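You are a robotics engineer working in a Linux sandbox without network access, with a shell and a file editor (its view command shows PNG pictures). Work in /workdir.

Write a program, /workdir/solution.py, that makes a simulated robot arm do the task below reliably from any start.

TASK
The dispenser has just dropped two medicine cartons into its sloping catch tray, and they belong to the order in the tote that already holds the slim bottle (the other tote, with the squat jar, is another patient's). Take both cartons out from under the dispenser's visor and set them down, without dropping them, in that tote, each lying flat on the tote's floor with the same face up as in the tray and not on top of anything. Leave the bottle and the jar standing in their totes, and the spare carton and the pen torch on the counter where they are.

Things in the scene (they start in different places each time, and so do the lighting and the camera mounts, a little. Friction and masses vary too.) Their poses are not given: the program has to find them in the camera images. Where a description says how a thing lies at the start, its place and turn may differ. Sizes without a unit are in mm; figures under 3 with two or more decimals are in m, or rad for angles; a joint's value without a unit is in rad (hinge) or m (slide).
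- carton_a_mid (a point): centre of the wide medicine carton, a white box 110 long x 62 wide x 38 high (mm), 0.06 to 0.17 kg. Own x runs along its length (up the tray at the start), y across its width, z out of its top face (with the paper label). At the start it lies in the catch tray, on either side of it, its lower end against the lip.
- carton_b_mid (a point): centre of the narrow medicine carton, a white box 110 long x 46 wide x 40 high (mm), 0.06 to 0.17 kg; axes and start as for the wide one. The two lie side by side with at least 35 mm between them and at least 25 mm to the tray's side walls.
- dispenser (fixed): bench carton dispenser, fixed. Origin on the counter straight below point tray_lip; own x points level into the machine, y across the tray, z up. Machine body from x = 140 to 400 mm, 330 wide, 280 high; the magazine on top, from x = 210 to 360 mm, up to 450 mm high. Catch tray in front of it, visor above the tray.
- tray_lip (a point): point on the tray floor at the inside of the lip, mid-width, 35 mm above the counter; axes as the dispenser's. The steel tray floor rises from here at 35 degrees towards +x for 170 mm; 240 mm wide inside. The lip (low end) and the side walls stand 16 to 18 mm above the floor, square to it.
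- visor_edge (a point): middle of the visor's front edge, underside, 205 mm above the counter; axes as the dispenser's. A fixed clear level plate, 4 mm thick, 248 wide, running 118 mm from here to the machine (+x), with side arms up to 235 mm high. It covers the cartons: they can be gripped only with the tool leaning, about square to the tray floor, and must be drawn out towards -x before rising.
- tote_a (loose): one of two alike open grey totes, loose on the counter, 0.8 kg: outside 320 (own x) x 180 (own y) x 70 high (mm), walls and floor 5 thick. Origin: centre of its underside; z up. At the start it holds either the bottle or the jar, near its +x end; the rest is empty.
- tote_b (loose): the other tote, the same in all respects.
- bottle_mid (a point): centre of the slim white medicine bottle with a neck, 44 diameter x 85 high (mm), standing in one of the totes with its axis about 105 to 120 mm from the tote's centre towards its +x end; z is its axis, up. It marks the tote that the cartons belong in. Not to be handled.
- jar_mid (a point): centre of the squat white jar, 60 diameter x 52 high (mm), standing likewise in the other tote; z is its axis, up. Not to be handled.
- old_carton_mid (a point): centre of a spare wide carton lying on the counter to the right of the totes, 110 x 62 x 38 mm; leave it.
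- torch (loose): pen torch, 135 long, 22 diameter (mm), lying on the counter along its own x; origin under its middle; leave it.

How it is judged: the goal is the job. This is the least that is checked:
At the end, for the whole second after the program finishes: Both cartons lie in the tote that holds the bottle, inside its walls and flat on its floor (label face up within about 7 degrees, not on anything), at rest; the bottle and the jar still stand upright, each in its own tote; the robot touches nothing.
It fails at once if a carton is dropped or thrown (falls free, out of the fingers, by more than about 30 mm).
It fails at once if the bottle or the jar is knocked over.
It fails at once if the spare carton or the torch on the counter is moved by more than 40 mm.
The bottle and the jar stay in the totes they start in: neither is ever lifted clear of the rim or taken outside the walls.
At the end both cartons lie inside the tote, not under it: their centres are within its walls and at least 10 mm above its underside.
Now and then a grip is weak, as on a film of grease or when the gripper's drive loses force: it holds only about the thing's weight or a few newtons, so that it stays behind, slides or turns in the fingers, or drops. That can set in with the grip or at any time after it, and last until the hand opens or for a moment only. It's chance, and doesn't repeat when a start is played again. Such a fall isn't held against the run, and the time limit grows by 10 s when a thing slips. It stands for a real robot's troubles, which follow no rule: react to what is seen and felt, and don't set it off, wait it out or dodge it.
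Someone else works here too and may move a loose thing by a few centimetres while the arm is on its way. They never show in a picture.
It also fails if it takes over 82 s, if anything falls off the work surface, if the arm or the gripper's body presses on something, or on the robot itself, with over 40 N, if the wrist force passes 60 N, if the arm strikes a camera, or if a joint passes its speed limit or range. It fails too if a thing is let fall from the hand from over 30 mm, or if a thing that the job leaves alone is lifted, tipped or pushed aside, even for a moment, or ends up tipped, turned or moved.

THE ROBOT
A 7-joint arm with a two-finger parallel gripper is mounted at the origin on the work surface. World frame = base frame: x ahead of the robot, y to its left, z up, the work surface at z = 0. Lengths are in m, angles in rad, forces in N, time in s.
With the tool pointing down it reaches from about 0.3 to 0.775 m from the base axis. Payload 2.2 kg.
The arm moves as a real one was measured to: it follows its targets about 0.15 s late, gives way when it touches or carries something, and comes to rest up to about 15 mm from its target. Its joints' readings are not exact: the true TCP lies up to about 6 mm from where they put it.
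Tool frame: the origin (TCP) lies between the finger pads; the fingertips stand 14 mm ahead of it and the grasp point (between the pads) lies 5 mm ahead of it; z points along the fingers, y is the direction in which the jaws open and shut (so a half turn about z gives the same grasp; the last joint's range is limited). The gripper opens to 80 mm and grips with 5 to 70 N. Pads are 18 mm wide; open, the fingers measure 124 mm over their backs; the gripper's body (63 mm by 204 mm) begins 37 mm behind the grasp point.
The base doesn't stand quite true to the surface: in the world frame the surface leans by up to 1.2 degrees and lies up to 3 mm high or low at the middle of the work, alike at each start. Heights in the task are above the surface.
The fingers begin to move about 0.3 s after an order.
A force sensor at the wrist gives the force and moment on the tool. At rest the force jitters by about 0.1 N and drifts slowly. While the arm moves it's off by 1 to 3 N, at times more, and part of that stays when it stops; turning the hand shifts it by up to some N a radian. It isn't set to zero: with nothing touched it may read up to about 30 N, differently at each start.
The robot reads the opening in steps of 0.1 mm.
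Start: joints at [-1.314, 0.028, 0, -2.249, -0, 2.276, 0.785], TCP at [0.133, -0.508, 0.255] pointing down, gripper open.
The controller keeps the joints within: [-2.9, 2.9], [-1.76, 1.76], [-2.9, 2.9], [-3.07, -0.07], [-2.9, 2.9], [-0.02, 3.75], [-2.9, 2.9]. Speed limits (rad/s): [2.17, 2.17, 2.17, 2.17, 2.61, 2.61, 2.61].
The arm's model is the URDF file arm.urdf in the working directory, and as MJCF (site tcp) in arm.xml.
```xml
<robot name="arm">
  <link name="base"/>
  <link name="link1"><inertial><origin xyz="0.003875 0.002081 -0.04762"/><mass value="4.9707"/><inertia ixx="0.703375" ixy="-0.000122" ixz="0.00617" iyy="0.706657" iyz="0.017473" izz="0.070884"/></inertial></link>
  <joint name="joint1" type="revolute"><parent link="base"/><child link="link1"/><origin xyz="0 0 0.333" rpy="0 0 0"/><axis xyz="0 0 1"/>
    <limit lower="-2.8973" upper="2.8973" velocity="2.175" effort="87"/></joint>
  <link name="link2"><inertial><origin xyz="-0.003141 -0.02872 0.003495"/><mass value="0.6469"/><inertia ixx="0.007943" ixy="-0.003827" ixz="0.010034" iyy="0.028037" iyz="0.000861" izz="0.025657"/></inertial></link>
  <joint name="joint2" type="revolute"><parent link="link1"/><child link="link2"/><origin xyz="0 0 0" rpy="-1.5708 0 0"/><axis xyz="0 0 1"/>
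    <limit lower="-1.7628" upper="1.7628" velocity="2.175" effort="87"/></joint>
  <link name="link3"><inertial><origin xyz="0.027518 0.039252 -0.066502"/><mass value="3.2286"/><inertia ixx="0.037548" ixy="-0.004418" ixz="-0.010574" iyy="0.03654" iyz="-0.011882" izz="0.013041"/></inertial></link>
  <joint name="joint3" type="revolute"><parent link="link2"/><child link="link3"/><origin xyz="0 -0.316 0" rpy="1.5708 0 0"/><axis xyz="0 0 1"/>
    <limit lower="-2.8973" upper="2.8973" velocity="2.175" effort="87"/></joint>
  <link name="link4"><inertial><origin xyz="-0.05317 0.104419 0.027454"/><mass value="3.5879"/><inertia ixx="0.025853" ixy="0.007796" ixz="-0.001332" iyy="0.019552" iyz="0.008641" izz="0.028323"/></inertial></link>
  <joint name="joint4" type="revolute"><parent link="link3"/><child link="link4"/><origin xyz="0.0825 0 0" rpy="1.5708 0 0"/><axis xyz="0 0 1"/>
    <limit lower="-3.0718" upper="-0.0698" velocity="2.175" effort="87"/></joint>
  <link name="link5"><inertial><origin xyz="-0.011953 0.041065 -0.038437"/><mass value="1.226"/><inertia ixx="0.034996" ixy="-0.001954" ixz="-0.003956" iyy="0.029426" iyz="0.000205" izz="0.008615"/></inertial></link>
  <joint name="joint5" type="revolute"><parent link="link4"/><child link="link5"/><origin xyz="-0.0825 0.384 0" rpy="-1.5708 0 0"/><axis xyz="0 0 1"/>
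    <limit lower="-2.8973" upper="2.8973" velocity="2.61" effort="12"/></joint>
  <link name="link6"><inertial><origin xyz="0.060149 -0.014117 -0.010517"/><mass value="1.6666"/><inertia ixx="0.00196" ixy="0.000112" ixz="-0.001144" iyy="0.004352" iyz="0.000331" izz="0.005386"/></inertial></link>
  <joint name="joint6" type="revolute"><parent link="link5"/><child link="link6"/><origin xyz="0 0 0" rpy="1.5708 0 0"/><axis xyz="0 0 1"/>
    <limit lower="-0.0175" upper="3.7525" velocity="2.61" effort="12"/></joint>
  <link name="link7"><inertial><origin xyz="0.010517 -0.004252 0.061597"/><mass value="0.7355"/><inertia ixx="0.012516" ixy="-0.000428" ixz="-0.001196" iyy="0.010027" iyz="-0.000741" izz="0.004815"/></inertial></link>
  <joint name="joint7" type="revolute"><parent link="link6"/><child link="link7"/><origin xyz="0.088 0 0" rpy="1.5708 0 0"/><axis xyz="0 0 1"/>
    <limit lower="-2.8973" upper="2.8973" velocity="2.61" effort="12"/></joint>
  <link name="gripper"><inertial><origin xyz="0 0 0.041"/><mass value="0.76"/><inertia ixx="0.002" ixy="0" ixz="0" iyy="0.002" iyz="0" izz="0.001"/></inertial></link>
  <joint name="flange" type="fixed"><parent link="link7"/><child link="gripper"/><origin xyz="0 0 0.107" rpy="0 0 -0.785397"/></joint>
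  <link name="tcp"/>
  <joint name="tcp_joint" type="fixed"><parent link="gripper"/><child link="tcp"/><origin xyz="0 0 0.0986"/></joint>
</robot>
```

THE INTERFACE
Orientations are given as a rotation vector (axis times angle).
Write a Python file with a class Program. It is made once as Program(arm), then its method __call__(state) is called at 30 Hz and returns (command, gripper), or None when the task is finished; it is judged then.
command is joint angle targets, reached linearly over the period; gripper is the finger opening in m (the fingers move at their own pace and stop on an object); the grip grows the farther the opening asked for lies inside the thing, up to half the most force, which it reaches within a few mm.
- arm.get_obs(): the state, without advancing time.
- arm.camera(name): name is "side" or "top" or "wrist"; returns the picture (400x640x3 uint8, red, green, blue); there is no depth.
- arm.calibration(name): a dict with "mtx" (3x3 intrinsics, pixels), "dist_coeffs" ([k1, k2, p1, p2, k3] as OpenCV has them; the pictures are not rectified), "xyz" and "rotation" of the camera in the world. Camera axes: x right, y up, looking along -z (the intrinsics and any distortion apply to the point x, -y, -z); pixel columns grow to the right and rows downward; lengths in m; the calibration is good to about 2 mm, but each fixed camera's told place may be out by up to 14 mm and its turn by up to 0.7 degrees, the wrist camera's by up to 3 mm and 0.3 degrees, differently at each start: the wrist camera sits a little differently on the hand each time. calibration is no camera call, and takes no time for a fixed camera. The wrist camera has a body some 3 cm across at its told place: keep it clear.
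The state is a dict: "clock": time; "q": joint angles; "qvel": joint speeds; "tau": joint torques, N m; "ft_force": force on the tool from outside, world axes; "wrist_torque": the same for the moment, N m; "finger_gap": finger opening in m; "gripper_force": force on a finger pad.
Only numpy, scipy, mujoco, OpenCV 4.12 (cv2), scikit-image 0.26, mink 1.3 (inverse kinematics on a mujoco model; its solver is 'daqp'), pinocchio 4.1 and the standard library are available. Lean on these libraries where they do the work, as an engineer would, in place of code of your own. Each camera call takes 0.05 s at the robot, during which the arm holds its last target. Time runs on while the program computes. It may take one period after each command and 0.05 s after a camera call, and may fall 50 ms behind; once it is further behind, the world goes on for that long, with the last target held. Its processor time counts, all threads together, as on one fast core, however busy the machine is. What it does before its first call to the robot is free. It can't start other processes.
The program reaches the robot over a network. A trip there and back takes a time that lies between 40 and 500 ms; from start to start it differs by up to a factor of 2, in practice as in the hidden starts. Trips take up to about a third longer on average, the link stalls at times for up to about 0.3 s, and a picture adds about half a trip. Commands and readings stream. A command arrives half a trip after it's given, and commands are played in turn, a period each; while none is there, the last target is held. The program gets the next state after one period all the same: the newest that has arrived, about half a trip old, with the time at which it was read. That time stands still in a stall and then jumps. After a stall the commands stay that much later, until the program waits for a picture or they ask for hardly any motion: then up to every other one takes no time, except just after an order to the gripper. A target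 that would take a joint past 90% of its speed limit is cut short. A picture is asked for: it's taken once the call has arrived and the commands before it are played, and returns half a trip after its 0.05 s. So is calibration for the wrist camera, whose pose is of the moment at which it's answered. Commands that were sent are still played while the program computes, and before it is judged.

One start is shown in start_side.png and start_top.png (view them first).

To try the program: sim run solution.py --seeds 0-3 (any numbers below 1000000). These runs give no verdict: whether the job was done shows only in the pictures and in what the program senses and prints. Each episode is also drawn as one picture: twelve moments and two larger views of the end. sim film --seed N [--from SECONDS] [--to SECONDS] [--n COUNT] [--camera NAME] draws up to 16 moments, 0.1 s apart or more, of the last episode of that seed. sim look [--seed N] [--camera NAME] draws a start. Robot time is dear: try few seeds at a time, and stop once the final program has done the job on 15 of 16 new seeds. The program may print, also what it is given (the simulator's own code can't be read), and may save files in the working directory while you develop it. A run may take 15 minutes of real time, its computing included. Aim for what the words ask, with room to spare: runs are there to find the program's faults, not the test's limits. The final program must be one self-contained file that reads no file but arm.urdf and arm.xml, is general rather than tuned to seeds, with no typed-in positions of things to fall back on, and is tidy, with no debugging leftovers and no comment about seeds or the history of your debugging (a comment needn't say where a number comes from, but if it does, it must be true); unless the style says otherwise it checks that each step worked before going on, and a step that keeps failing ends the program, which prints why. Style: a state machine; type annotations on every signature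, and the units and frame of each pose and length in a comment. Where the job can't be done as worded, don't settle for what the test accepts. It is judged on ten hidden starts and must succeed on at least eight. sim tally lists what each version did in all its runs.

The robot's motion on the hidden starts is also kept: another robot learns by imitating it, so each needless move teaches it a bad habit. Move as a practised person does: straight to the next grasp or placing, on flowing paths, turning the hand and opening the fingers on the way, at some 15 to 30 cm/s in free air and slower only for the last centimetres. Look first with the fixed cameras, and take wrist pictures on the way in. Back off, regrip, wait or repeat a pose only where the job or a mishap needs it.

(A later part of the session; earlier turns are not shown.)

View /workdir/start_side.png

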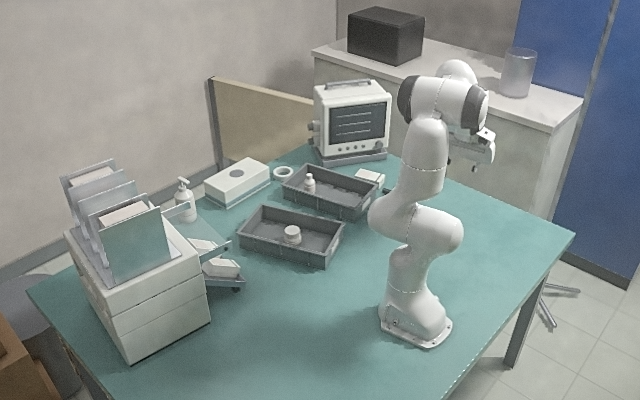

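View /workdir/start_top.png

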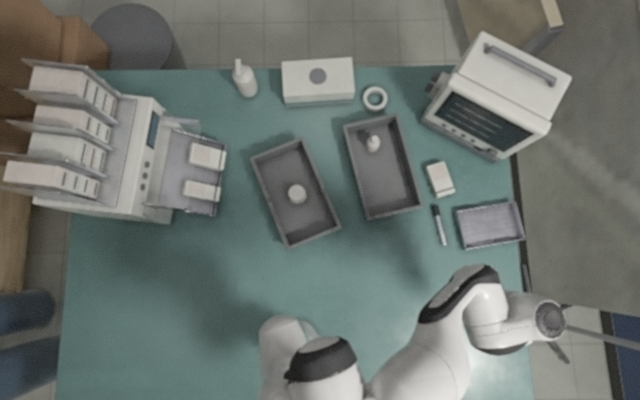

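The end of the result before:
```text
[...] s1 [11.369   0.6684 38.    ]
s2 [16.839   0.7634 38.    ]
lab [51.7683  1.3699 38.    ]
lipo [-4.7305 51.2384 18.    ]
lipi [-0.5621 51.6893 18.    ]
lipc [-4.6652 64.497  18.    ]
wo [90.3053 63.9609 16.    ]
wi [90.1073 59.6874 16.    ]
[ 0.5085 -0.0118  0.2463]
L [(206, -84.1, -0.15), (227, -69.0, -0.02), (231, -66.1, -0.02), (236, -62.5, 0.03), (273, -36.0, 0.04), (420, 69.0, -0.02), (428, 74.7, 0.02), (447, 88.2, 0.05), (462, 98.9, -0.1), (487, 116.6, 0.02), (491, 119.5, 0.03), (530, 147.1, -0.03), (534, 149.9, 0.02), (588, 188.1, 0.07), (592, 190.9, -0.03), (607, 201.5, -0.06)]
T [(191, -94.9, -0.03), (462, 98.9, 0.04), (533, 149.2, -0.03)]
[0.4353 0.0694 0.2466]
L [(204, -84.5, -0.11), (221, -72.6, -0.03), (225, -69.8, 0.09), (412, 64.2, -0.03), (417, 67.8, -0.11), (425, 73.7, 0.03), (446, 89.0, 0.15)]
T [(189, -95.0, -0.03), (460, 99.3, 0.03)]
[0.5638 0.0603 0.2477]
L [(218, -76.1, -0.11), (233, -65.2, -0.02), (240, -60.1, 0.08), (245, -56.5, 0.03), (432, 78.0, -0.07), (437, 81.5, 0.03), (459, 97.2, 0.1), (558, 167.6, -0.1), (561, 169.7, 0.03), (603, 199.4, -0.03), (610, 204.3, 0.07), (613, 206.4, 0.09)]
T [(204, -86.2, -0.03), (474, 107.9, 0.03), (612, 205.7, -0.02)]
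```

```bash
cd /workdir; cat > dev/fing.py <<'E'
from common import *
from kin import fk
D=starts();d=D[0];p,Rt=fk(d['st']['q']);c=d['wrist_cal'];o=Rt.T@(c['xyz']-p);Rc=Rt.T@R.from_rotvec(c['rotation']).as_matrix()@np.diag([1,-1,-1])
M=[]
def pk(g):
    i=g[1:-1].argmax()+1;return i+.5*(g[i-1]-g[i+1])/(g[i-1]-2*g[i]+g[i+1])
for d in D:
    L=cv2.GaussianBlur(np.log(d['wrist'].mean(2).astype('f')+60),(0,0),1)
    ul=180+pk(np.gradient(L[342:354,180:230].mean(0)));ur=430+pk(-np.gradient(L[342:354,430:480].mean(0)))
    vl=295+pk(-np.gradient(L[295:325,int(ul)-28:int(ul)-10].mean(1)));vr=295+pk(-np.gradient(L[295:325,int(ur)+10:int(ur)+28].mean(1)))
    M.append((ul,ur,vl,vr,d['st']['finger_gap']))
M=np.array(M);print(M);m=M.mean(0);print(m,M.std(0))
def on(uv,ax,val):
    r=Rc@np.linalg.solve(c['mtx'],[*uv,1]);return (o+r*(val-o[ax])/r[ax])*1000
for v in (341,355):print(on((m[0],v),1,-m[4]/2),on((m[1],v),1,m[4]/2))
for du in(10,28):print(on((m[0]-du,m[2]),0,.0088),on((m[1]+du,m[3]),0,.0088))
for uv in[(43,400),(125,348),(148,311),(160,395),(184,395)]:print(uv,on(uv,0,.0095),on(uv,0,-.009))
E
python3 dev/fing.py
```

```text
[[192.1401 446.7841 310.9777 310.1308   0.0805]
 [200.4757 453.3934 311.6954 312.4599   0.0805]
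 [202.2542 456.9143 312.3859 312.0711   0.0805]
 [198.0842 455.9098 307.3611 307.9691   0.0805]
 [199.5021 456.8826 296.6794 298.1912   0.0805]
 [199.3483 453.6334 299.775  299.974    0.0805]
 [199.4947 458.5091 310.9042 310.1987   0.0805]
 [195.4651 451.5906 306.8715 307.2359   0.0805]
 [201.4338 457.885  307.9517 308.0587   0.0805]
 [194.3072 450.1169 308.7541 310.0942   0.0805]
 [203.     453.28   310.0526 311.6651   0.0805]
 [194.8289 445.7095 308.8217 308.3055   0.0805]]
[198.3612 453.3841 307.6859 308.0295   0.0805] [3.2942 4.0211 4.5822 4.3297 0.    ]
[ -4.3703 -40.232   10.1898] [-7.1555 40.232  13.0711]
[ -8.412  -40.232    8.6056] [-11.3314  40.232   11.4317]
[  8.8    -41.3955   9.5501] [ 8.8    39.7839  9.3487]
[  8.8    -46.7082   9.5532] [ 8.8    45.0978  9.3456]
(43, 400) [  9.5    -62.2277 -21.5436] [ -9.     -77.8811  -6.519 ]
(125, 348) [  9.5    -51.861   -6.8161] [ -9.     -64.7901  12.0787]
(148, 311) [  9.5    -52.1744   7.233 ] [ -9.     -65.1858  29.8198]
(160, 395) [  9.5    -37.5305 -20.3401] [ -9.     -46.6936  -4.9993]
(184, 395) [  9.5    -32.2864 -20.3445] [ -9.     -40.0714  -5.0049]
```

```bash
cd /workdir; mkdir -p src; cat > src/a_base.py <<'E'
"""Take two medicine cartons from a dispenser's tray and lay them in the tote with the bottle.

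Conventions: lengths in m, angles in rad, forces in N, times in s. A pose is a 4x4 matrix that
takes a thing's own frame to the world (base) frame, unless its comment names another frame.
"""
from __future__ import annotations

from collections import Counter, deque
from collections.abc import Callable, Generator, Sequence
from dataclasses import dataclass
from enum import Enum, IntEnum, auto
from itertools import product
from typing import Any, NamedTuple

import cv2
import mink
import mujoco
import numpy as np
from scipy.ndimage import convolve1d, distance_transform_edt, map_coordinates
from scipy.spatial.transform import Rotation

Array = np.ndarray
State = dict[str, Any]
Command = tuple[Array, float]  # joint targets (rad), finger opening (m)

cv2.setNumThreads(1)


# ---------------------------------------------------------------------------------------------
# Poses
# ---------------------------------------------------------------------------------------------

def pose(xyz: Sequence[float] | Array = (0, 0, 0), rotvec: Sequence[float] | Array = (0, 0, 0)) -> Array:
    """Pose(s) from position(s) (m) and rotation vector(s) (rad), both in the parent frame."""
    xyz, rotvec = np.broadcast_arrays(np.asarray(xyz, float), np.asarray(rotvec, float))
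    out = np.tile(np.eye(4), (*xyz.shape[:-1], 1, 1))
    out[..., :3, :3] = Rotation.from_rotvec(rotvec.copy()).as_matrix()
    out[..., :3, 3] = xyz
    return out


def level_pose(x: Array | float, y: Array | float, yaw: Array | float = 0.0, z: Array | float = 0.0) -> Array:
    """Pose(s) at x, y, z (m), turned by yaw (rad) about the parent frame's z."""
    x, y, z, yaw = np.broadcast_arrays(x, y, z, yaw)
    return pose(np.stack([x, y, z], -1), np.stack([0 * yaw, 0 * yaw, yaw], -1))


def grid(*axes: Sequence[float] | Array) -> list[Array]:
    """All combinations of the given values, as one flat array per axis."""
    return [axis.ravel() for axis in np.meshgrid(*axes, indexing="ij")]


def span(half: float, step: float) -> Array:
    """Evenly spaced values from -half to half."""
    return np.linspace(-half, half, 2 * round(half / step) + 1)


def inv(frame: Array) -> Array:
    return np.linalg.inv(frame)


def transform(frame: Array, points: Array | Sequence[Any]) -> Array:
    """Points (m) from a frame into its parent; a stack of frames gives a stack of results."""
    points = np.asarray(points, float)
    shift = frame[..., None, :3, 3] if points.ndim > 1 else frame[..., :3, 3]
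    return points @ np.swapaxes(frame[..., :3, :3], -1, -2) + shift


def raised(frame: Array, height: float) -> Array:
    """The pose moved straight up by height (m)."""
    return pose((0, 0, height)) @ frame


def yaw_of(frame: Array) -> float:
    return float(np.arctan2(frame[1, 0], frame[0, 0]))


def tilt_of(frame: Array) -> float:
    """Angle (rad) between a frame's z and its parent's."""
    return float(np.arccos(np.clip(frame[2, 2], -1, 1)))


def wrap(angle: Array | float) -> Array:
    return (np.asarray(angle) + np.pi) % (2 * np.pi) - np.pi


def box_corners(low: Sequence[float] | Array, high: Sequence[float] | Array) -> Array:
    return np.array(list(product(*zip(low, high))))


# ---------------------------------------------------------------------------------------------
# Sizes of the things and of the hand (m, each in its own frame)
# ---------------------------------------------------------------------------------------------

WIDE_SIZE = np.array([0.110, 0.062, 0.038])
NARROW_SIZE = np.array([0.110, 0.046, 0.040])
CARTON_HALF_LENGTH = 0.055
STRIPE_X = (-0.0434, -0.0376)  # the grey stripe across a carton's top face

TRAY_SLOPE = np.radians(35)
TRAY = pose((0, 0, 0.035), (0, -TRAY_SLOPE, 0))  # in the dispenser: at the lip, x up the floor
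TRAY_HALF_WIDTH = 0.120  # inside
TRAY_WALL = 0.004
LIP_HEIGHT = 0.018
TRAY_WALL_HEIGHT = 0.016
MACHINE_FRONT, MACHINE_HALF_WIDTH, MACHINE_HEIGHT = 0.140, 0.165, 0.280

TOTE_INSIDE = np.array([0.155, 0.085])  # half length and half width
TOTE_RIM = np.array([0.165, 0.095])  # the same over the rim, which stands out from the walls
TOTE_HEIGHT = 0.070
TOTE_FLOOR = 0.005

BOTTLE_RADIUS, CAP_RADIUS, BOTTLE_HEIGHT = 0.022, 0.011, 0.085
# Outlines as (height, radius) from the base up.
BOTTLE_SHAPE = ((0.0, BOTTLE_RADIUS), (0.055, BOTTLE_RADIUS), (BOTTLE_HEIGHT, CAP_RADIUS))
JAR_SHAPE = ((0.0, 0.030), (0.052, 0.029))

MAX_OPENING = 0.080
FINGERTIP = 0.014  # along the tool's z
FINGER_HALF_WIDTH = 0.010
FINGER_THICKNESS = 0.022
FINGERTIP_THICKNESS = 0.015
HAND_HALF = (0.0315, 0.102)  # the gripper's body along the tool's x and y
CAMERA_RADIUS = 0.015
CAMERA_REACH = 0.080  # the wrist camera's distance from the fingers along the tool's x

# The TCP's height over a held carton's underside. The grip is shallow so that the gripper's
# body, which is wider than a tote, is still above the rim when the carton is on the floor.
GRIP_HEIGHT = 0.039
# Where a carton may be gripped, along its own x. Off centre makes room in a crowded tote.
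GRIP_OFFSETS = (0.0, -0.018)


def tool_on_carton(size: Array, offset: float) -> Array:
    """The gripping pose in the carton's frame. The camera is over the carton's -x end, which in
    the tray is the low one, away from the visor."""
    return pose((offset, 0, GRIP_HEIGHT - size[2] / 2), (0, np.pi, 0))


E
cat > src/b_vision.py <<'E'
# ---------------------------------------------------------------------------------------------
# Pictures, and fitting edge models to them
# ---------------------------------------------------------------------------------------------

class Cue(IntEnum):
    """How a picture changes across an edge, from its left to its right."""
    DARKER = 0
    TEALER = 1  # the counter is teal in light and in shadow; all that stands on it is grey or white
    EITHER = 2


Segment = tuple[Sequence[float] | Array, Sequence[float] | Array, Cue]  # from, to (m, own frame)


class Edges(NamedTuple):
    point: Array  # (n, 3) m, in the thing's own frame
    along: Array  # (n, 3) unit directions, same frame
    cue: Array  # (n,)


class Fit(NamedTuple):
    pose: Array
    support: float  # share of the model's visible edge points that were found in the picture


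class View:
    """A picture and the camera that took it."""

    def __init__(self, image: Array, calibration: dict[str, Any], camera: Array) -> None:
        """camera: its pose, with x right, y down and z along the line of sight."""
        rgb = cv2.GaussianBlur(image.astype(np.float32), (0, 0), 0.9)
        self.light = np.log(cv2.transform(rgb, np.full((1, 3), 1 / 3)) + 50)
        self.teal = (rgb[..., 1] - rgb[..., 0]) / (rgb[..., 1] + 10)
        self.layers = cv2.merge([self.light, self.teal])
        self.matrix = np.asarray(calibration["mtx"])
        self.distortion = np.asarray(calibration["dist_coeffs"])
        self.camera = camera
        self.open = np.zeros(image.shape[:2], np.uint8)  # 1 where nothing known is in the way
        self.open[2:-2, 2:-2] = 1

    def project(self, points: Array) -> Array:
        """Pixels of world points (m). The lenses' distortion is radial."""
        local = transform(inv(self.camera), points)
        xy = local[..., :2] / np.maximum(local[..., 2:], 1e-3)
        r2 = np.minimum((xy ** 2).sum(-1, keepdims=True), 2.0)
        k1, k2, _, _, k3 = self.distortion
        return xy * (1 + r2 * (k1 + r2 * (k2 + r2 * k3))) * self.matrix[0, 0] + self.matrix[:2, 2]

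    def eye(self, frame: Array) -> Array:
        """The camera's position (m) in the given frame."""
        return transform(inv(frame), self.camera[:3, 3])

    def hide(self, corners: Array) -> None:
        """Ignore whatever lies behind the convex body with these corners (m, world)."""
        hull = cv2.convexHull(np.clip(self.project(corners), -3000, 3000).astype(np.int32))
        cv2.fillConvexPoly(self.open, hull, 0)
        cv2.polylines(self.open, [hull], True, 0, 5)

    def sees(self, pixels: Array) -> Array:
        return sample(self.open, pixels, cv2.INTER_NEAREST) > 0


def sample(image: Array, pixels: Array, mode: int = cv2.INTER_LINEAR) -> Array:
    """An image's values at an array of (column, row) positions."""
    rows = np.atleast_2d(pixels).astype(np.float32)
    values = cv2.remap(image, rows.reshape(len(rows), -1, 2), None, mode, borderMode=cv2.BORDER_REPLICATE)
    return values.reshape(*pixels.shape[:-1], *image.shape[2:])


def edges_of(segments: Sequence[Segment], spacing: float) -> Edges:
    """Points about spacing (m) apart along the segments."""
    rows = []
    for start, end, cue in segments:
        step = np.subtract(end, start)
        length = np.linalg.norm(step)
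        count = max(1, round(length / spacing))
        rows += [(start + step * (i + 0.5) / count, step / length, cue) for i in range(count)]
    return Edges(*map(np.array, zip(*rows)))


def loop(corners: Sequence[Any] | Array, cue: Cue) -> list[Segment]:
    return [(corners[i - 1], corners[i], cue) for i in range(len(corners))]


def rectangle(half: Sequence[float] | Array, z: float) -> Array:
    """Corners (m), anticlockwise from above, so that the outside is on each edge's right."""
    return np.array([(sx * half[0], sy * half[1], z) for sx, sy in ((1, 1), (-1, 1), (-1, -1), (1, -1))])


def in_picture(view: View, edges: Edges, frames: Array) -> tuple[Array, Array]:
    """The edge points' pixels and right-hand unit normals, for one pose or a stack of poses."""
    pixels = view.project(transform(frames, edges.point))
    ahead = view.project(transform(frames, edges.point + 1e-3 * edges.along)) - pixels
    ahead /= np.linalg.norm(ahead, axis=-1, keepdims=True) + 1e-9
    return pixels, np.stack([-ahead[..., 1], ahead[..., 0]], -1)


def contrast(view: View, left: Array, right: Array, cue: Array) -> Array:
    """How strongly the picture changes, in the way that the cue asks for, between two pixels."""
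    change = sample(view.layers, right) - sample(view.layers, left)
    light, teal = change[..., 0], change[..., 1]
    return np.where(cue == Cue.DARKER, -light, np.where(cue == Cue.TEALER, teal, np.abs(light)))


def edge_scores(view: View, edges: Edges, frames: Array, blur: float) -> Array:
    """For each pose in a stack, how well (up to 1) the edges are seen within blur pixels."""
    pixels, normals = in_picture(view, edges, frames)
    found = np.tanh(contrast(view, pixels - blur * normals, pixels + blur * normals, edges.cue) / 0.12)
    seen = view.sees(pixels)
    return (found * seen).sum(-1) / np.maximum(seen.sum(-1), 0.3 * len(edges.cue))


def fit_pose(view: View, edges: Edges, guess: Array, spread: Sequence[float] | Array,
             reaches: Sequence[int] = (6, 4, 3, 2)) -> Fit:
    """Move a pose until its edges lie on those of the picture.

    spread: how far the guess may be off, along (m) and about (rad) its own x, y and z.
    reaches: how far (pixels) to look for each edge in successive rounds.
    """
    scale = np.asarray(spread, float)
    nudges = 0.01 * np.vstack([np.zeros(6), np.eye(6)])
    shift, support = np.zeros(6), 0.0  # shift is in units of spread
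    for reach in reaches:
        trials = (shift + nudges) * scale
        pixels, normals = in_picture(view, edges, guess @ pose(trials[:, :3], trials[:, 3:]))
        jacobian = ((pixels[1:] - pixels[0]) * normals[0]).sum(-1).T / 0.01
        steps = span(reach, 0.25)
        line = pixels[0][:, None] + steps[:, None] * normals[0][:, None]
        response = contrast(view, line - normals[0][:, None], line + normals[0][:, None], edges.cue[:, None])
        best = (response * np.exp(-0.5 * (steps / reach) ** 2)).argmax(1)
        strength, miss = response[np.arange(len(best)), best], steps[best]
        seen = view.sees(pixels[0])
        trust = np.clip((strength - 0.01) / 0.04, 0, 1) * seen
        change = np.zeros(6)
        for _ in range(4):
            weight = trust / (1 + ((miss - jacobian @ change) / (0.3 * reach)) ** 2)
            change = np.linalg.solve(jacobian.T @ (weight[:, None] * jacobian) + np.eye(6),
                                     jacobian.T @ (weight * miss) - shift)
        shift = shift + change
        hit = (trust > 0.25) & (np.abs(miss - jacobian @ change) < 1.2)
        support = hit.sum() / max(seen.sum(), 0.25 * len(seen))
    return Fit(guess @ pose(*np.split(shift * scale, 2)), float(support))


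def locate(view: View, edges: Edges, candidates: Array, blur: float, spread: Sequence[float],
           tries: int = 3) -> Fit:
    """Fit the edges from the few most promising of the candidate poses, and keep the best."""
    scores = edge_scores(view, edges, candidates, blur)
    fits = []
    for _ in range(tries):
        start = candidates[scores.argmax()]
        fits.append(fit_pose(view, edges, start, spread))
        scores[np.linalg.norm(candidates[:, :3] - start[:3], axis=1) @ (0.05, 0.05, 0, 1) < 0.008] = -1
    return max(fits, key=lambda fit: fit.support)


# ---------------------------------------------------------------------------------------------
# Edge models of the things
# ---------------------------------------------------------------------------------------------

def tray_segments() -> list[Segment]:
    """The lip's and the side walls' outer top edges, in the dispenser's frame."""
    half = TRAY_HALF_WIDTH + TRAY_WALL
    lines = [((-TRAY_WALL, half, LIP_HEIGHT), (-TRAY_WALL, -half, LIP_HEIGHT)),
             ((0, -half, TRAY_WALL_HEIGHT), (0.1, -half, TRAY_WALL_HEIGHT)),
             ((0.1, half, TRAY_WALL_HEIGHT), (0, half, TRAY_WALL_HEIGHT))]
    return [(*transform(TRAY, line), Cue.TEALER) for line in lines]


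def tray_edges() -> Edges:
    """The tray as the wrist camera sees it, in the dispenser's frame."""
    half = TRAY_HALF_WIDTH
    inner = [((0, half, LIP_HEIGHT), (0, -half, LIP_HEIGHT))]
    inner += [((0, y, TRAY_WALL_HEIGHT), (0.14, y, TRAY_WALL_HEIGHT)) for y in (-half, half)]
    return edges_of(tray_segments() + [(*transform(TRAY, line), Cue.EITHER) for line in inner], 0.01)


def dispenser_edges() -> Edges:
    """The tray and the machine's bright top as the top camera sees them."""
    x, y, z = MACHINE_FRONT, MACHINE_HALF_WIDTH, MACHINE_HEIGHT
    top = [((x + 0.05, y, z), (x, y, z), Cue.DARKER), ((x, y, z), (x, -y, z), Cue.DARKER),
           ((x, -y, z), (x + 0.05, -y, z), Cue.DARKER)]
    return edges_of(tray_segments() + top, 0.01)


def tote_edges() -> Edges:
    """The rim: counter outside it, and the darker wall inside it."""
    return edges_of(loop(rectangle(TOTE_RIM, TOTE_HEIGHT), Cue.TEALER)
                    + loop(rectangle(TOTE_INSIDE, TOTE_HEIGHT)[::-1], Cue.DARKER), 0.014)


def carton_edges(size: Array, rim: Cue = Cue.EITHER) -> Edges:
    """A carton's top face and its stripe."""
    _, y, z = size / 2
    stripe = [((STRIPE_X[0], -y, z), (STRIPE_X[0], y, z), Cue.DARKER),
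              ((STRIPE_X[1], y, z), (STRIPE_X[1], -y, z), Cue.DARKER)]
    return edges_of(loop(rectangle(size / 2, z), rim) + stripe, 0.005)


def vessel_edges(shape: Sequence[tuple[float, float]], eye: Array) -> Edges:
    """The bottle's or the jar's top and outline as seen from eye (m, in a frame at its base)."""
    turn = np.linspace(0, 2 * np.pi, 24, endpoint=False)
    rings = np.array([np.c_[r * np.cos(turn), r * np.sin(turn), np.full(len(turn), z)] for z, r in shape])
    points = rings.reshape(-1, 3)
    on_floor = (points - eye)[:, :2] / (eye[2] - points[:, 2:])
    hull = cv2.convexHull(on_floor.astype(np.float32), clockwise=False, returnPoints=False).ravel()
    return edges_of(loop(points[hull], Cue.DARKER) + loop(rings[-1], Cue.DARKER), 0.006)


def pad_edges(opening: float) -> Edges:
    """The outline of the dark finger pads in the wrist picture, in the tool's frame."""
    y = opening / 2
    right = [((-0.0099, y, 0.0100), (-0.0057, y, 0.0116)), ((0.0088, y + 0.001, 0.0095), (0.0088, y + 0.006, 0.0095))]
    mirror = np.array([1, -1, 1])
    return edges_of([(a, b, Cue.DARKER) for a, b in right]
                    + [(b * mirror, a * mirror, Cue.DARKER) for a, b in right], 0.0006)


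def finger_bodies(opening: float) -> list[Array]:
    """Corners (m, tool frame) of the fingers."""
    y, w = opening / 2, FINGER_HALF_WIDTH
    tip = box_corners((-w, y, -0.006), (w, y + FINGERTIP_THICKNESS, FINGERTIP - 0.002))
    root = box_corners((-w, y + 0.004, -0.032), (w, y + FINGER_THICKNESS + 0.005, -0.030))
    return [np.vstack([tip, root]) * (1, side, 1) for side in (-1, 1)]


TRAY_EDGES, DISPENSER_EDGES, TOTE_EDGES = tray_edges(), dispenser_edges(), tote_edges()


# ---------------------------------------------------------------------------------------------
# Finding things from the top camera
# ---------------------------------------------------------------------------------------------

MAP_CELL = 0.006  # m
MAP_X = np.arange(0.05, 0.95, MAP_CELL)  # m, world: the counter ahead of the robot
MAP_Y = np.arange(-0.75, 0.85, MAP_CELL)
MAP_POINTS = np.stack(np.meshgrid(MAP_X, MAP_Y, [0.06], indexing="ij"), -1)[:, :, 0]  # at rim level
REACH = 0.775  # m from the base axis

# Footprints as bands (x from, x to, |y| from, |y| to, weight), m in the thing's own frame.
# Positive weights ask for bare counter, negative ones for the thing itself.
Band = tuple[float, float, float, float, float]
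TOTE_FOOTPRINT = ((-0.155, 0.155, 0, 0.085, -0.5), (-0.155, 0.155, 0.07, 0.085, -0.25),
                  (0.14, 0.155, 0, 0.085, -0.125), (-0.155, -0.14, 0, 0.085, -0.125),
                  (-0.16, 0.16, 0.098, 0.112, 0.5), (0.168, 0.182, 0, 0.09, 0.25),
                  (-0.182, -0.168, 0, 0.09, 0.25))
DISPENSER_FOOTPRINT = ((-0.008, 0.03, 0, 0.115, -0.3), (0, 0.07, 0.09, 0.118, -0.3), (0.07, 0.2, 0, 0.12, -0.4),
                       (-0.05, -0.022, 0, 0.12, 0.5), (-0.01, 0.06, 0.135, 0.16, 0.5))
ON_COUNTER = (0.01, 0.01, 1e-4, 1e-4, 1e-4, 0.06)  # spread of a pose that is known to be level


def counter_map(view: View) -> Array:
    """The top picture as a map: 1 for bare counter, 0 for things on it."""
    teal = sample(view.teal, view.project(MAP_POINTS))
    return np.clip((teal / np.percentile(teal, 75) - 0.15) / 0.55, 0, 1).astype(np.float32)


def under_tote(tote: Array, margin: float) -> Array:
    """The map's cells that a tote covers, and those within margin (m) of it."""
    return (np.abs(transform(inv(tote), MAP_POINTS)[..., :2]) < TOTE_RIM + margin).all(-1)


def footprint_matches(counter: Array, bands: Sequence[Band], yaws: Array, count: int) -> list[Array]:
    """The poses within the arm's reach at which a footprint best matches the map."""
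    side = span(0.24, MAP_CELL)
    across, along = np.meshgrid(side, side)
    padded = np.pad(counter, len(side) // 2)
    scores = []
    for yaw in yaws:
        x = np.cos(yaw) * along + np.sin(yaw) * across
        y = np.abs(np.cos(yaw) * across - np.sin(yaw) * along)
        kernel = np.zeros(x.shape, np.float32)
        for x0, x1, y0, y1, weight in bands:
            band = (x > x0) & (x < x1) & (y >= y0) & (y < y1)
            kernel[band] += weight / band.sum()
        scores.append(cv2.matchTemplate(padded, kernel, cv2.TM_CCORR))
    best, which = np.max(scores, 0), np.argmax(scores, 0)
    best[np.linalg.norm(MAP_POINTS[..., :2], axis=-1) > REACH] = -1
    found = []
    for _ in range(count):
        cell = np.unravel_index(best.argmax(), best.shape)
        found.append(level_pose(*MAP_POINTS[cell][:2], yaws[which[cell]]))
        best[np.linalg.norm(MAP_POINTS - MAP_POINTS[cell], axis=-1) < 0.15] = -1
    return found


def find_totes(view: View, counter: Array) -> list[Fit]:
    guesses = footprint_matches(counter, TOTE_FOOTPRINT, np.radians(np.arange(0, 180, 6)), 4)
    fits = [fit_pose(view, TOTE_EDGES, guess, ON_COUNTER, (4, 3, 2)) for guess in guesses]
    return sorted(fits, key=lambda fit: -fit.support)[:2]


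def find_dispenser(view: View, counter: Array) -> Fit:
    """counter: the map with the totes taken out."""
    guesses = footprint_matches(counter, DISPENSER_FOOTPRINT, np.radians(np.arange(-180, 180, 8)), 5)
    around = level_pose(*grid(span(0.012, 0.006), span(0.012, 0.006), span(0.1, 0.025)))
    return locate(view, DISPENSER_EDGES, np.concatenate([guess @ around for guess in guesses]), 2, ON_COUNTER)


def find_vessel(view: View, tote: Array, shape: Sequence[tuple[float, float]], blur: float,
                near: Array | None = None) -> tuple[Fit, float]:
    """The bottle's or jar's base pose in a tote, and how strongly it stands out there.

    near: where to look (m, x and y in the tote's frame); by default all over the tote.
    """
    room = TOTE_INSIDE - shape[0][1] + 0.002
    x, y = grid(span(room[0], 0.005), span(room[1], 0.005))
    close = np.full(len(x), True) if near is None else np.hypot(x - near[0], y - near[1]) < 0.06
    candidates = tote @ level_pose(x[close], y[close], z=TOTE_FLOOR)
    fit = Fit(candidates[len(candidates) // 2], 0.0)
    for _ in range(2):  # the outline depends on the place from which it is seen
        edges = vessel_edges(shape, view.eye(fit.pose))
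        start = candidates[edge_scores(view, edges, candidates, blur).argmax()]
        edges = vessel_edges(shape, view.eye(start))
        fit = fit_pose(view, edges, start, (0.005, 0.005, 1e-4, 1e-4, 1e-4, 1e-4), (round(blur) + 1, 3, 2))
        candidates = candidates[np.linalg.norm(candidates[:, :3, 3] - start[:3, 3], axis=1) < 0.02]
    pixels, normals = in_picture(view, edges, fit.pose)
    return fit, float(contrast(view, pixels - normals, pixels + normals, edges.cue).mean())


# ---------------------------------------------------------------------------------------------
# Finding things from the wrist camera
# ---------------------------------------------------------------------------------------------

def find_tray(view: View, guess: Array) -> Fit:
    """The dispenser's pose, from a guess that may be off by a few centimetres."""
    around = level_pose(*grid(span(0.035, 0.005), span(0.035, 0.005), span(0.06, 0.03)))
    return locate(view, TRAY_EDGES, guess @ around, 5, (0.01, 0.01, 0.006, 0.01, 0.01, 0.04))


def find_carton_in_tray(view: View, dispenser: Array, size: Array) -> Fit:
    room = TRAY_HALF_WIDTH - size[1] / 2
    x, y, yaw = grid(np.arange(0, 0.012, 0.003), span(room, 0.002), span(0.15, 0.05))
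    candidates = dispenser @ TRAY @ level_pose(x + size[0] / 2, y, yaw, size[2] / 2)
    return locate(view, carton_edges(size), candidates, 3, (0.004, 0.004, 0.001, 0.004, 0.004, 0.05))


def find_tote(view: View, guess: Array, blur: float) -> Fit:
    """A tote's pose, from a guess that may be off by several centimetres."""
    around = level_pose(*grid(span(0.066, 0.006), span(0.066, 0.006), span(0.2, 0.05)))
    coarse = Edges(*(column[::3] for column in TOTE_EDGES))
    scores = edge_scores(view, coarse, guess @ around, blur)
    fits = [fit_pose(view, TOTE_EDGES, guess @ around[i], (0.01, 0.01, 0.004, 0.01, 0.01, 0.05), (8, 5, 3, 2))
            for i in np.argsort(-scores)[:4]]
    return max(fits, key=lambda fit: fit.support)


def find_held_carton(view: View, tool: Array, size: Array, expected: Array) -> Fit:
    """A held carton's pose. Between the pads it can only have slid, or turned about the tool's y.

    expected: its pose in the tool's frame.
    """
    x, z, pitch = grid(span(0.016, 0.002), np.arange(-0.004, 0.013, 0.004), span(0.8, 0.08))
    slips = pose(np.c_[x, 0 * x, z], np.c_[0 * x, pitch, 0 * x])
    return locate(view, carton_edges(size), tool @ slips @ expected, 5, (0.003, 0.001, 0.003, 0.01, 0.06, 0.015))


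E
cat > dev/lib.py <<'E'
import sys,glob
from common import *
import types
src=''.join(open(f).read() for f in sorted(glob.glob('/workdir/src/*.py')))
open('/workdir/solution.py','w').write(src.rstrip()+'\n')
sys.path.insert(0,'/workdir')
from solution import *
def mkview(im,cal):
    v=View(im,cal,pose(cal['xyz'],cal['rotation'])@np.diag([1,-1,-1,1]));v.im=im;return v
def draw(im,v,edges,T,col=(0,0,255),f=1):
    for p in v.project(transform(T,edges.point)):
        if abs(p).max()<3000:cv2.circle(im,tuple((((p+.5)*f-.5)*16).astype(int)),int(12*f),col,-1,cv2.LINE_AA,4)
def big(im,f): return cv2.resize(np.ascontiguousarray(im[:,:,::-1]),None,fx=f,fy=f,interpolation=cv2.INTER_CUBIC)
def p6(T): return np.r_[T[:3,3]*1000,np.degrees(R.from_matrix(T[:3,:3]).as_euler('ZYX'))].round(1)
E
cat > dev/t_top.py <<'E'
from lib import *
import time
from kin import fk
o=[]
for d in starts():
    t0=time.process_time();v=mkview(d['top'],d['top_cal']);c=counter_map(v);T=find_totes(v,c)
    for t in T:c[under_tote(t.pose,.005)]=1
    D=find_dispenser(v,c);t1=time.process_time()
    r=[[find_vessel(v,t.pose,s,2) for s in(BOTTLE_SHAPE,JAR_SHAPE)] for t in T]
    print(round(t1-t0,2),round(time.process_time()-t1,2),[round(t.support,2) for t in T],round(D.support,2),p6(D.pose)[[0,1,3]],[[(round(f.support,2),round(s,2)) for f,s in x] for x in r],end=' ')
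    im=big(d['top'],2)
    k=int(r[1][0][1]+r[0][1][1]>r[0][0][1]+r[1][1][1]);print(p6(inv(T[k].pose)@r[k][0][0].pose)[:2],end=' ')
    for t in T:draw(im,v,TOTE_EDGES,t.pose,f=2)
    draw(im,v,DISPENSER_EDGES,D.pose,f=2);draw(im,v,vessel_edges(BOTTLE_SHAPE,v.eye(r[k][0][0].pose)),r[k][0][0].pose,(0,255,0),f=2)
    o.append(im[100:560,150:900])
    w=mkview(d['wrist'],d['wrist_cal']);p,Rt=fk(d['st']['q']);tool=np.eye(4);tool[:3,:3]=Rt;tool[:3,3]=p
    f=locate(w,pad_edges(d['st']['finger_gap']),tool@pose(np.stack(grid(*[span(.004,.001)]*3),-1)),2,(.003,.003,.003,1e-5,1e-5,1e-5),1);print(p6(inv(tool)@f.pose)[:3],f.support)
cv2.imwrite('pics/z.png',tile(o,3))
E
cat > dev/t_w.py <<'E'
from lib import *
import time
S=[pickle.load(open(f,'rb')) for f in sorted(glob.glob('data/scout_*.pkl'))]
o=[]
for log,pics in S:
    if log[-1][1][6]<0:continue
    v=mkview(*pics[0][1:3]);c=counter_map(v);T=find_totes(v,c)
    for t in T:c[under_tote(t.pose,.005)]=1
    D=find_dispenser(v,c);t=max(T,key=lambda t:t.pose[1,3]);print('top',p6(D.pose),p6(t.pose),p6(inv(t.pose)@find_vessel(v,t.pose,BOTTLE_SHAPE,2)[0].pose))
    W=[p for p in pics if p[0]=='wrist']
    for i,(c,im,cal,st) in enumerate(W[1:]):
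        w=mkview(im,cal);from kin import fk;p,Rt=fk(st['q']);tool=np.eye(4);tool[:3,:3]=Rt;tool[:3,3]=p
        for b in finger_bodies(.08):w.hide(transform(tool,b))
        im=big(im,1);im[w.open==0]//=2;t0=time.process_time()
        if i==0:
            f=find_tote(w,t.pose,5);draw(im,w,TOTE_EDGES,f.pose);print(' tote',p6(f.pose),f.support,time.process_time()-t0)
            for sh in (JAR_SHAPE,BOTTLE_SHAPE):
              b,s=find_vessel(w,f.pose,sh,4);print('  ves',p6(inv(f.pose)@b.pose)[:2],b.support,s)
            draw(im,w,vessel_edges(BOTTLE_SHAPE,w.eye(b.pose)),b.pose,(0,255,0))
        else:
            f=find_tray(w,D.pose);draw(im,w,TRAY_EDGES,f.pose);print(' tray',p6(f.pose),round(f.support,2),round(time.process_time()-t0,2))
            for sz in(WIDE_SIZE,NARROW_SIZE):
                g=find_carton_in_tray(w,f.pose,sz);draw(im,w,carton_edges(sz),g.pose,(255,0,0));print('   ',p6(inv(f.pose@TRAY)@g.pose),p6(g.pose)[:3],round(g.support,2),round(time.process_time()-t0,2))
        o.append(im)
cv2.imwrite('pics/z2.png',tile([o[j*4+i] for i in range(4) for j in range(3)],3))
E
export OMP_NUM_THREADS=1; python3 dev/t_top.py; python3 dev/t_w.py
```

View /workdir/pics/z2.png

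```text
0.16 0.07 [0.97, 0.96] 1.0 [479.6 396.   98.2] [[(0.95, 0.17), (0.55, 0.08)], [(0.57, 0.14), (0.98, 0.25)]] [-63.8  43.8] [-0.6 -2.7 -0.5] 0.9666666666666667
0.14 0.08 [0.97, 0.95] 0.97 [593.7 264.   66.1] [[(0.88, 0.17), (0.76, 0.1)], [(0.5, 0.21), (0.98, 0.32)]] [ 86.2 -31. ] [-1.5 -0.3 -0.2] 1.0
0.13 0.07 [0.99, 0.9] 0.99 [459.8 343.2  50. ] [[(0.45, 0.15), (0.91, 0.25)], [(0.85, 0.2), (0.52, 0.1)]] [ 90.  -33.8] [-1.   0.6 -0.8] 1.0
0.14 0.08 [0.99, 0.98] 0.81 [478.9 260.4  93. ] [[(0.8, 0.12), (0.5, 0.08)], [(0.53, 0.11), (0.91, 0.22)]] [-78.   19.8] [ 0.8 -0.3 -1.2] 0.9666666666666667
0.14 0.08 [0.97, 0.86] 0.99 [454.6 244.8  41.3] [[(0.57, 0.17), (0.95, 0.25)], [(0.94, 0.19), (0.42, 0.08)]] [-26.1 -12.3] [2.3 0.1 1.8] 1.0
0.14 0.08 [0.99, 0.98] 1.0 [512.1 288.7  77.6] [[(0.97, 0.22), (0.53, 0.13)], [(0.53, 0.12), (0.92, 0.2)]] [-113.2  -16.5] [ 0.6 -0.5  2.8] 0.9666666666666667
0.14 0.08 [1.0, 0.99] 1.0 [519.7 205.4  71.7] [[(1.0, 0.15), (0.47, 0.06)], [(0.56, 0.12), (1.0, 0.2)]] [-44.6 -11.6] [ 0.7  0.3 -2.2] 0.9666666666666667
0.14 0.08 [1.0, 0.94] 1.0 [415.9 253.9  62.3] [[(0.56, 0.22), (0.91, 0.3)], [(0.85, 0.16), (0.83, 0.09)]] [79.1 26. ] [ 0.6 -1.4 -0.4] 0.9666666666666667
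0.14 0.08 [0.97, 0.95] 0.99 [544.2 203.2  58.2] [[(0.88, 0.24), (0.48, 0.12)], [(0.41, 0.1), (1.0, 0.22)]] [114.9  45.8] [ 0.5  0.5 -0.7] 1.0
0.13 0.08 [1.0, 0.99] 0.95 [448.8 299.9  65.5] [[(1.0, 0.17), (0.48, 0.08)], [(0.62, 0.12), (0.97, 0.24)]] [-69.   -8.4] [-0.1 -1.8 -0.7] 1.0
0.13 0.08 [0.98, 0.98] 0.97 [480.5 283.8  72.7] [[(0.98, 0.16), (0.5, 0.08)], [(0.61, 0.2), (1.0, 0.28)]] [33.5 -4.9] [-2.1  0.1  1. ] 1.0
0.13 0.07 [0.97, 0.96] 1.0 [510.5 273.2  58. ] [[(0.56, 0.14), (0.91, 0.24)], [(0.88, 0.17), (0.82, 0.09)]] [98.8 -0.4] [-1.3 -2.4  1.1] 1.0
top [593.7 264.    0.   66.1   0.   -0. ] [502.7 -11.5   0.   25.5  -0.    0. ] [ 86.2 -31.    5.    0.   -0.   -0. ]
 tote [492.7 -21.4   3.9  27.   -0.3  -0.6] 0.9905660377358491 0.05188352900000004
  ves [-85.3  14.7] 0.42424242424242425 0.02679894119501114
  ves [ 81.8 -30.4] 0.8181818181818182 0.1260773092508316
 tray [582.8 256.4   4.9  68.9   0.2  -0.2] 0.97 0.03
    [55.9 60.7 18.3 -0.1  0.1 -0. ] [538.7 311.5  86.6] 1.0 0.08
    [ 55.9 -58.5  19.8  -0.2   0.   -0. ] [649.6 267.9  88.3] 0.99 0.13
 tray [582.8 265.    1.2  69.2   0.3  -0.1] 0.82 0.03
    [55.  57.3 24.   0.  -0.2  0. ] [540.3 315.1  87.2] 0.97 0.08
    [ 56.3 -67.4  21.2  -0.4  -0.   -0.1] [657.9 273.3  85.9] 0.74 0.12
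 tray [585.9 259.2   2.2  69.2   0.2   0. ] 0.85 0.03
    [56.2 64.8 19.7 -0.1 -0.1  0.1] [537.7 315.   85.5] 0.97 0.08
    [ 55.2 -56.4  23.9  -0.2  -0.2  -0.1] [649.9 269.   88.4] 0.99 0.13
top [459.8 343.2   0.   50.    0.   -0. ] [430.3  74.3   0.  116.2   0.   -0. ] [ 90.  -33.8   5.   -0.   -0.   -0. ]
 tote [426.   69.9   4.9 118.6   0.5  -0.5] 1.0 0.05141519900000002
  ves [54.4 16.2] 0.3939393939393939 0.048592884093523026
  ves [ 87. -32.] 0.6447368421052632 0.2283279001712799
 tray [451.7 346.6   3.4  53.3  -0.   -0.2] 0.85 0.03
    [56.7 70.4 19.4  0.  -0.1 -0. ] [416.1 417.1  86.6] 0.84 0.07
    [56.3 61.7 19.6 -0.4 -0.1 -0.1] [422.8 411.5  86.6] 0.95 0.12
 tray [453.6 351.9   1.1  53.4  -0.1  -0.3] 0.88 0.03
    [57.7 65.9 19.3 -0.3 -0.  -0. ] [421.8 420.4  84.8] 0.88 0.07
    [ 56.5 -82.8  20.4   1.2   0.    0. ] [540.3 330.5  85.6] 0.74 0.12
 tray [430.1 360.6   3.1  53.2  -0.2  -0.4] 0.82 0.03
    [57.1 49.  19.1 -0.2  0.1 -0. ] [411.6 418.7  86.2] 0.97 0.08
    [56.4 39.8 19.6 -0.5  0.  -0.1] [418.5 412.5  86.4] 1.0 0.13
top [479.6 396.    0.   98.2   0.   -0. ] [566.1  61.8   0.  155.9  -0.   -0. ] [-105.2  -30.6    5.    -0.    -0.     0. ]
 tote [583.9  43.1   5.1 157.5   0.6   0.1] 0.9791666666666666 0.055253262000000136
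  ves [-104.8  -24.6] 0.7727272727272727 0.04440020024776459
  ves [ 54.7 -52.1] 0.3684210526315789 0.033133819699287415
 tray [499.6 384.    1.1 100.9   0.2  -0. ] 0.89 0.03
    [55.9 63.2 20.3 -0.1 -0.1 -0. ] [431.1 405.8  84.7] 0.84 0.08
    [ 56.4 -52.1  20.8  -0.3  -0.1  -0. ] [544.2 427.8  85.4] 0.76 0.12
 tray [491.  386.6   1.1 101.    0.1   0. ] 0.94 0.03
    [55.  53.8 24.6 -0.1 -0.2 -0. ] [432.3 406.9  87.8] 0.96 0.07
    [ 56.8 -66.5  21.   -0.4  -0.   -0.1] [549.7 433.3  85.8] 0.67 0.13
 tray [462.5 380.4  -0.3 100.8  -0.2  -0.2] 0.84 0.03
    [56.4 30.  20.6  0.3  0.   0.1] [426.3 408.1  83.9] 0.98 0.08
    [ 55.1 -87.4  27.7   0.4  -0.3  -0.1] [542.6 425.1  89.5] 0.8 0.12
```

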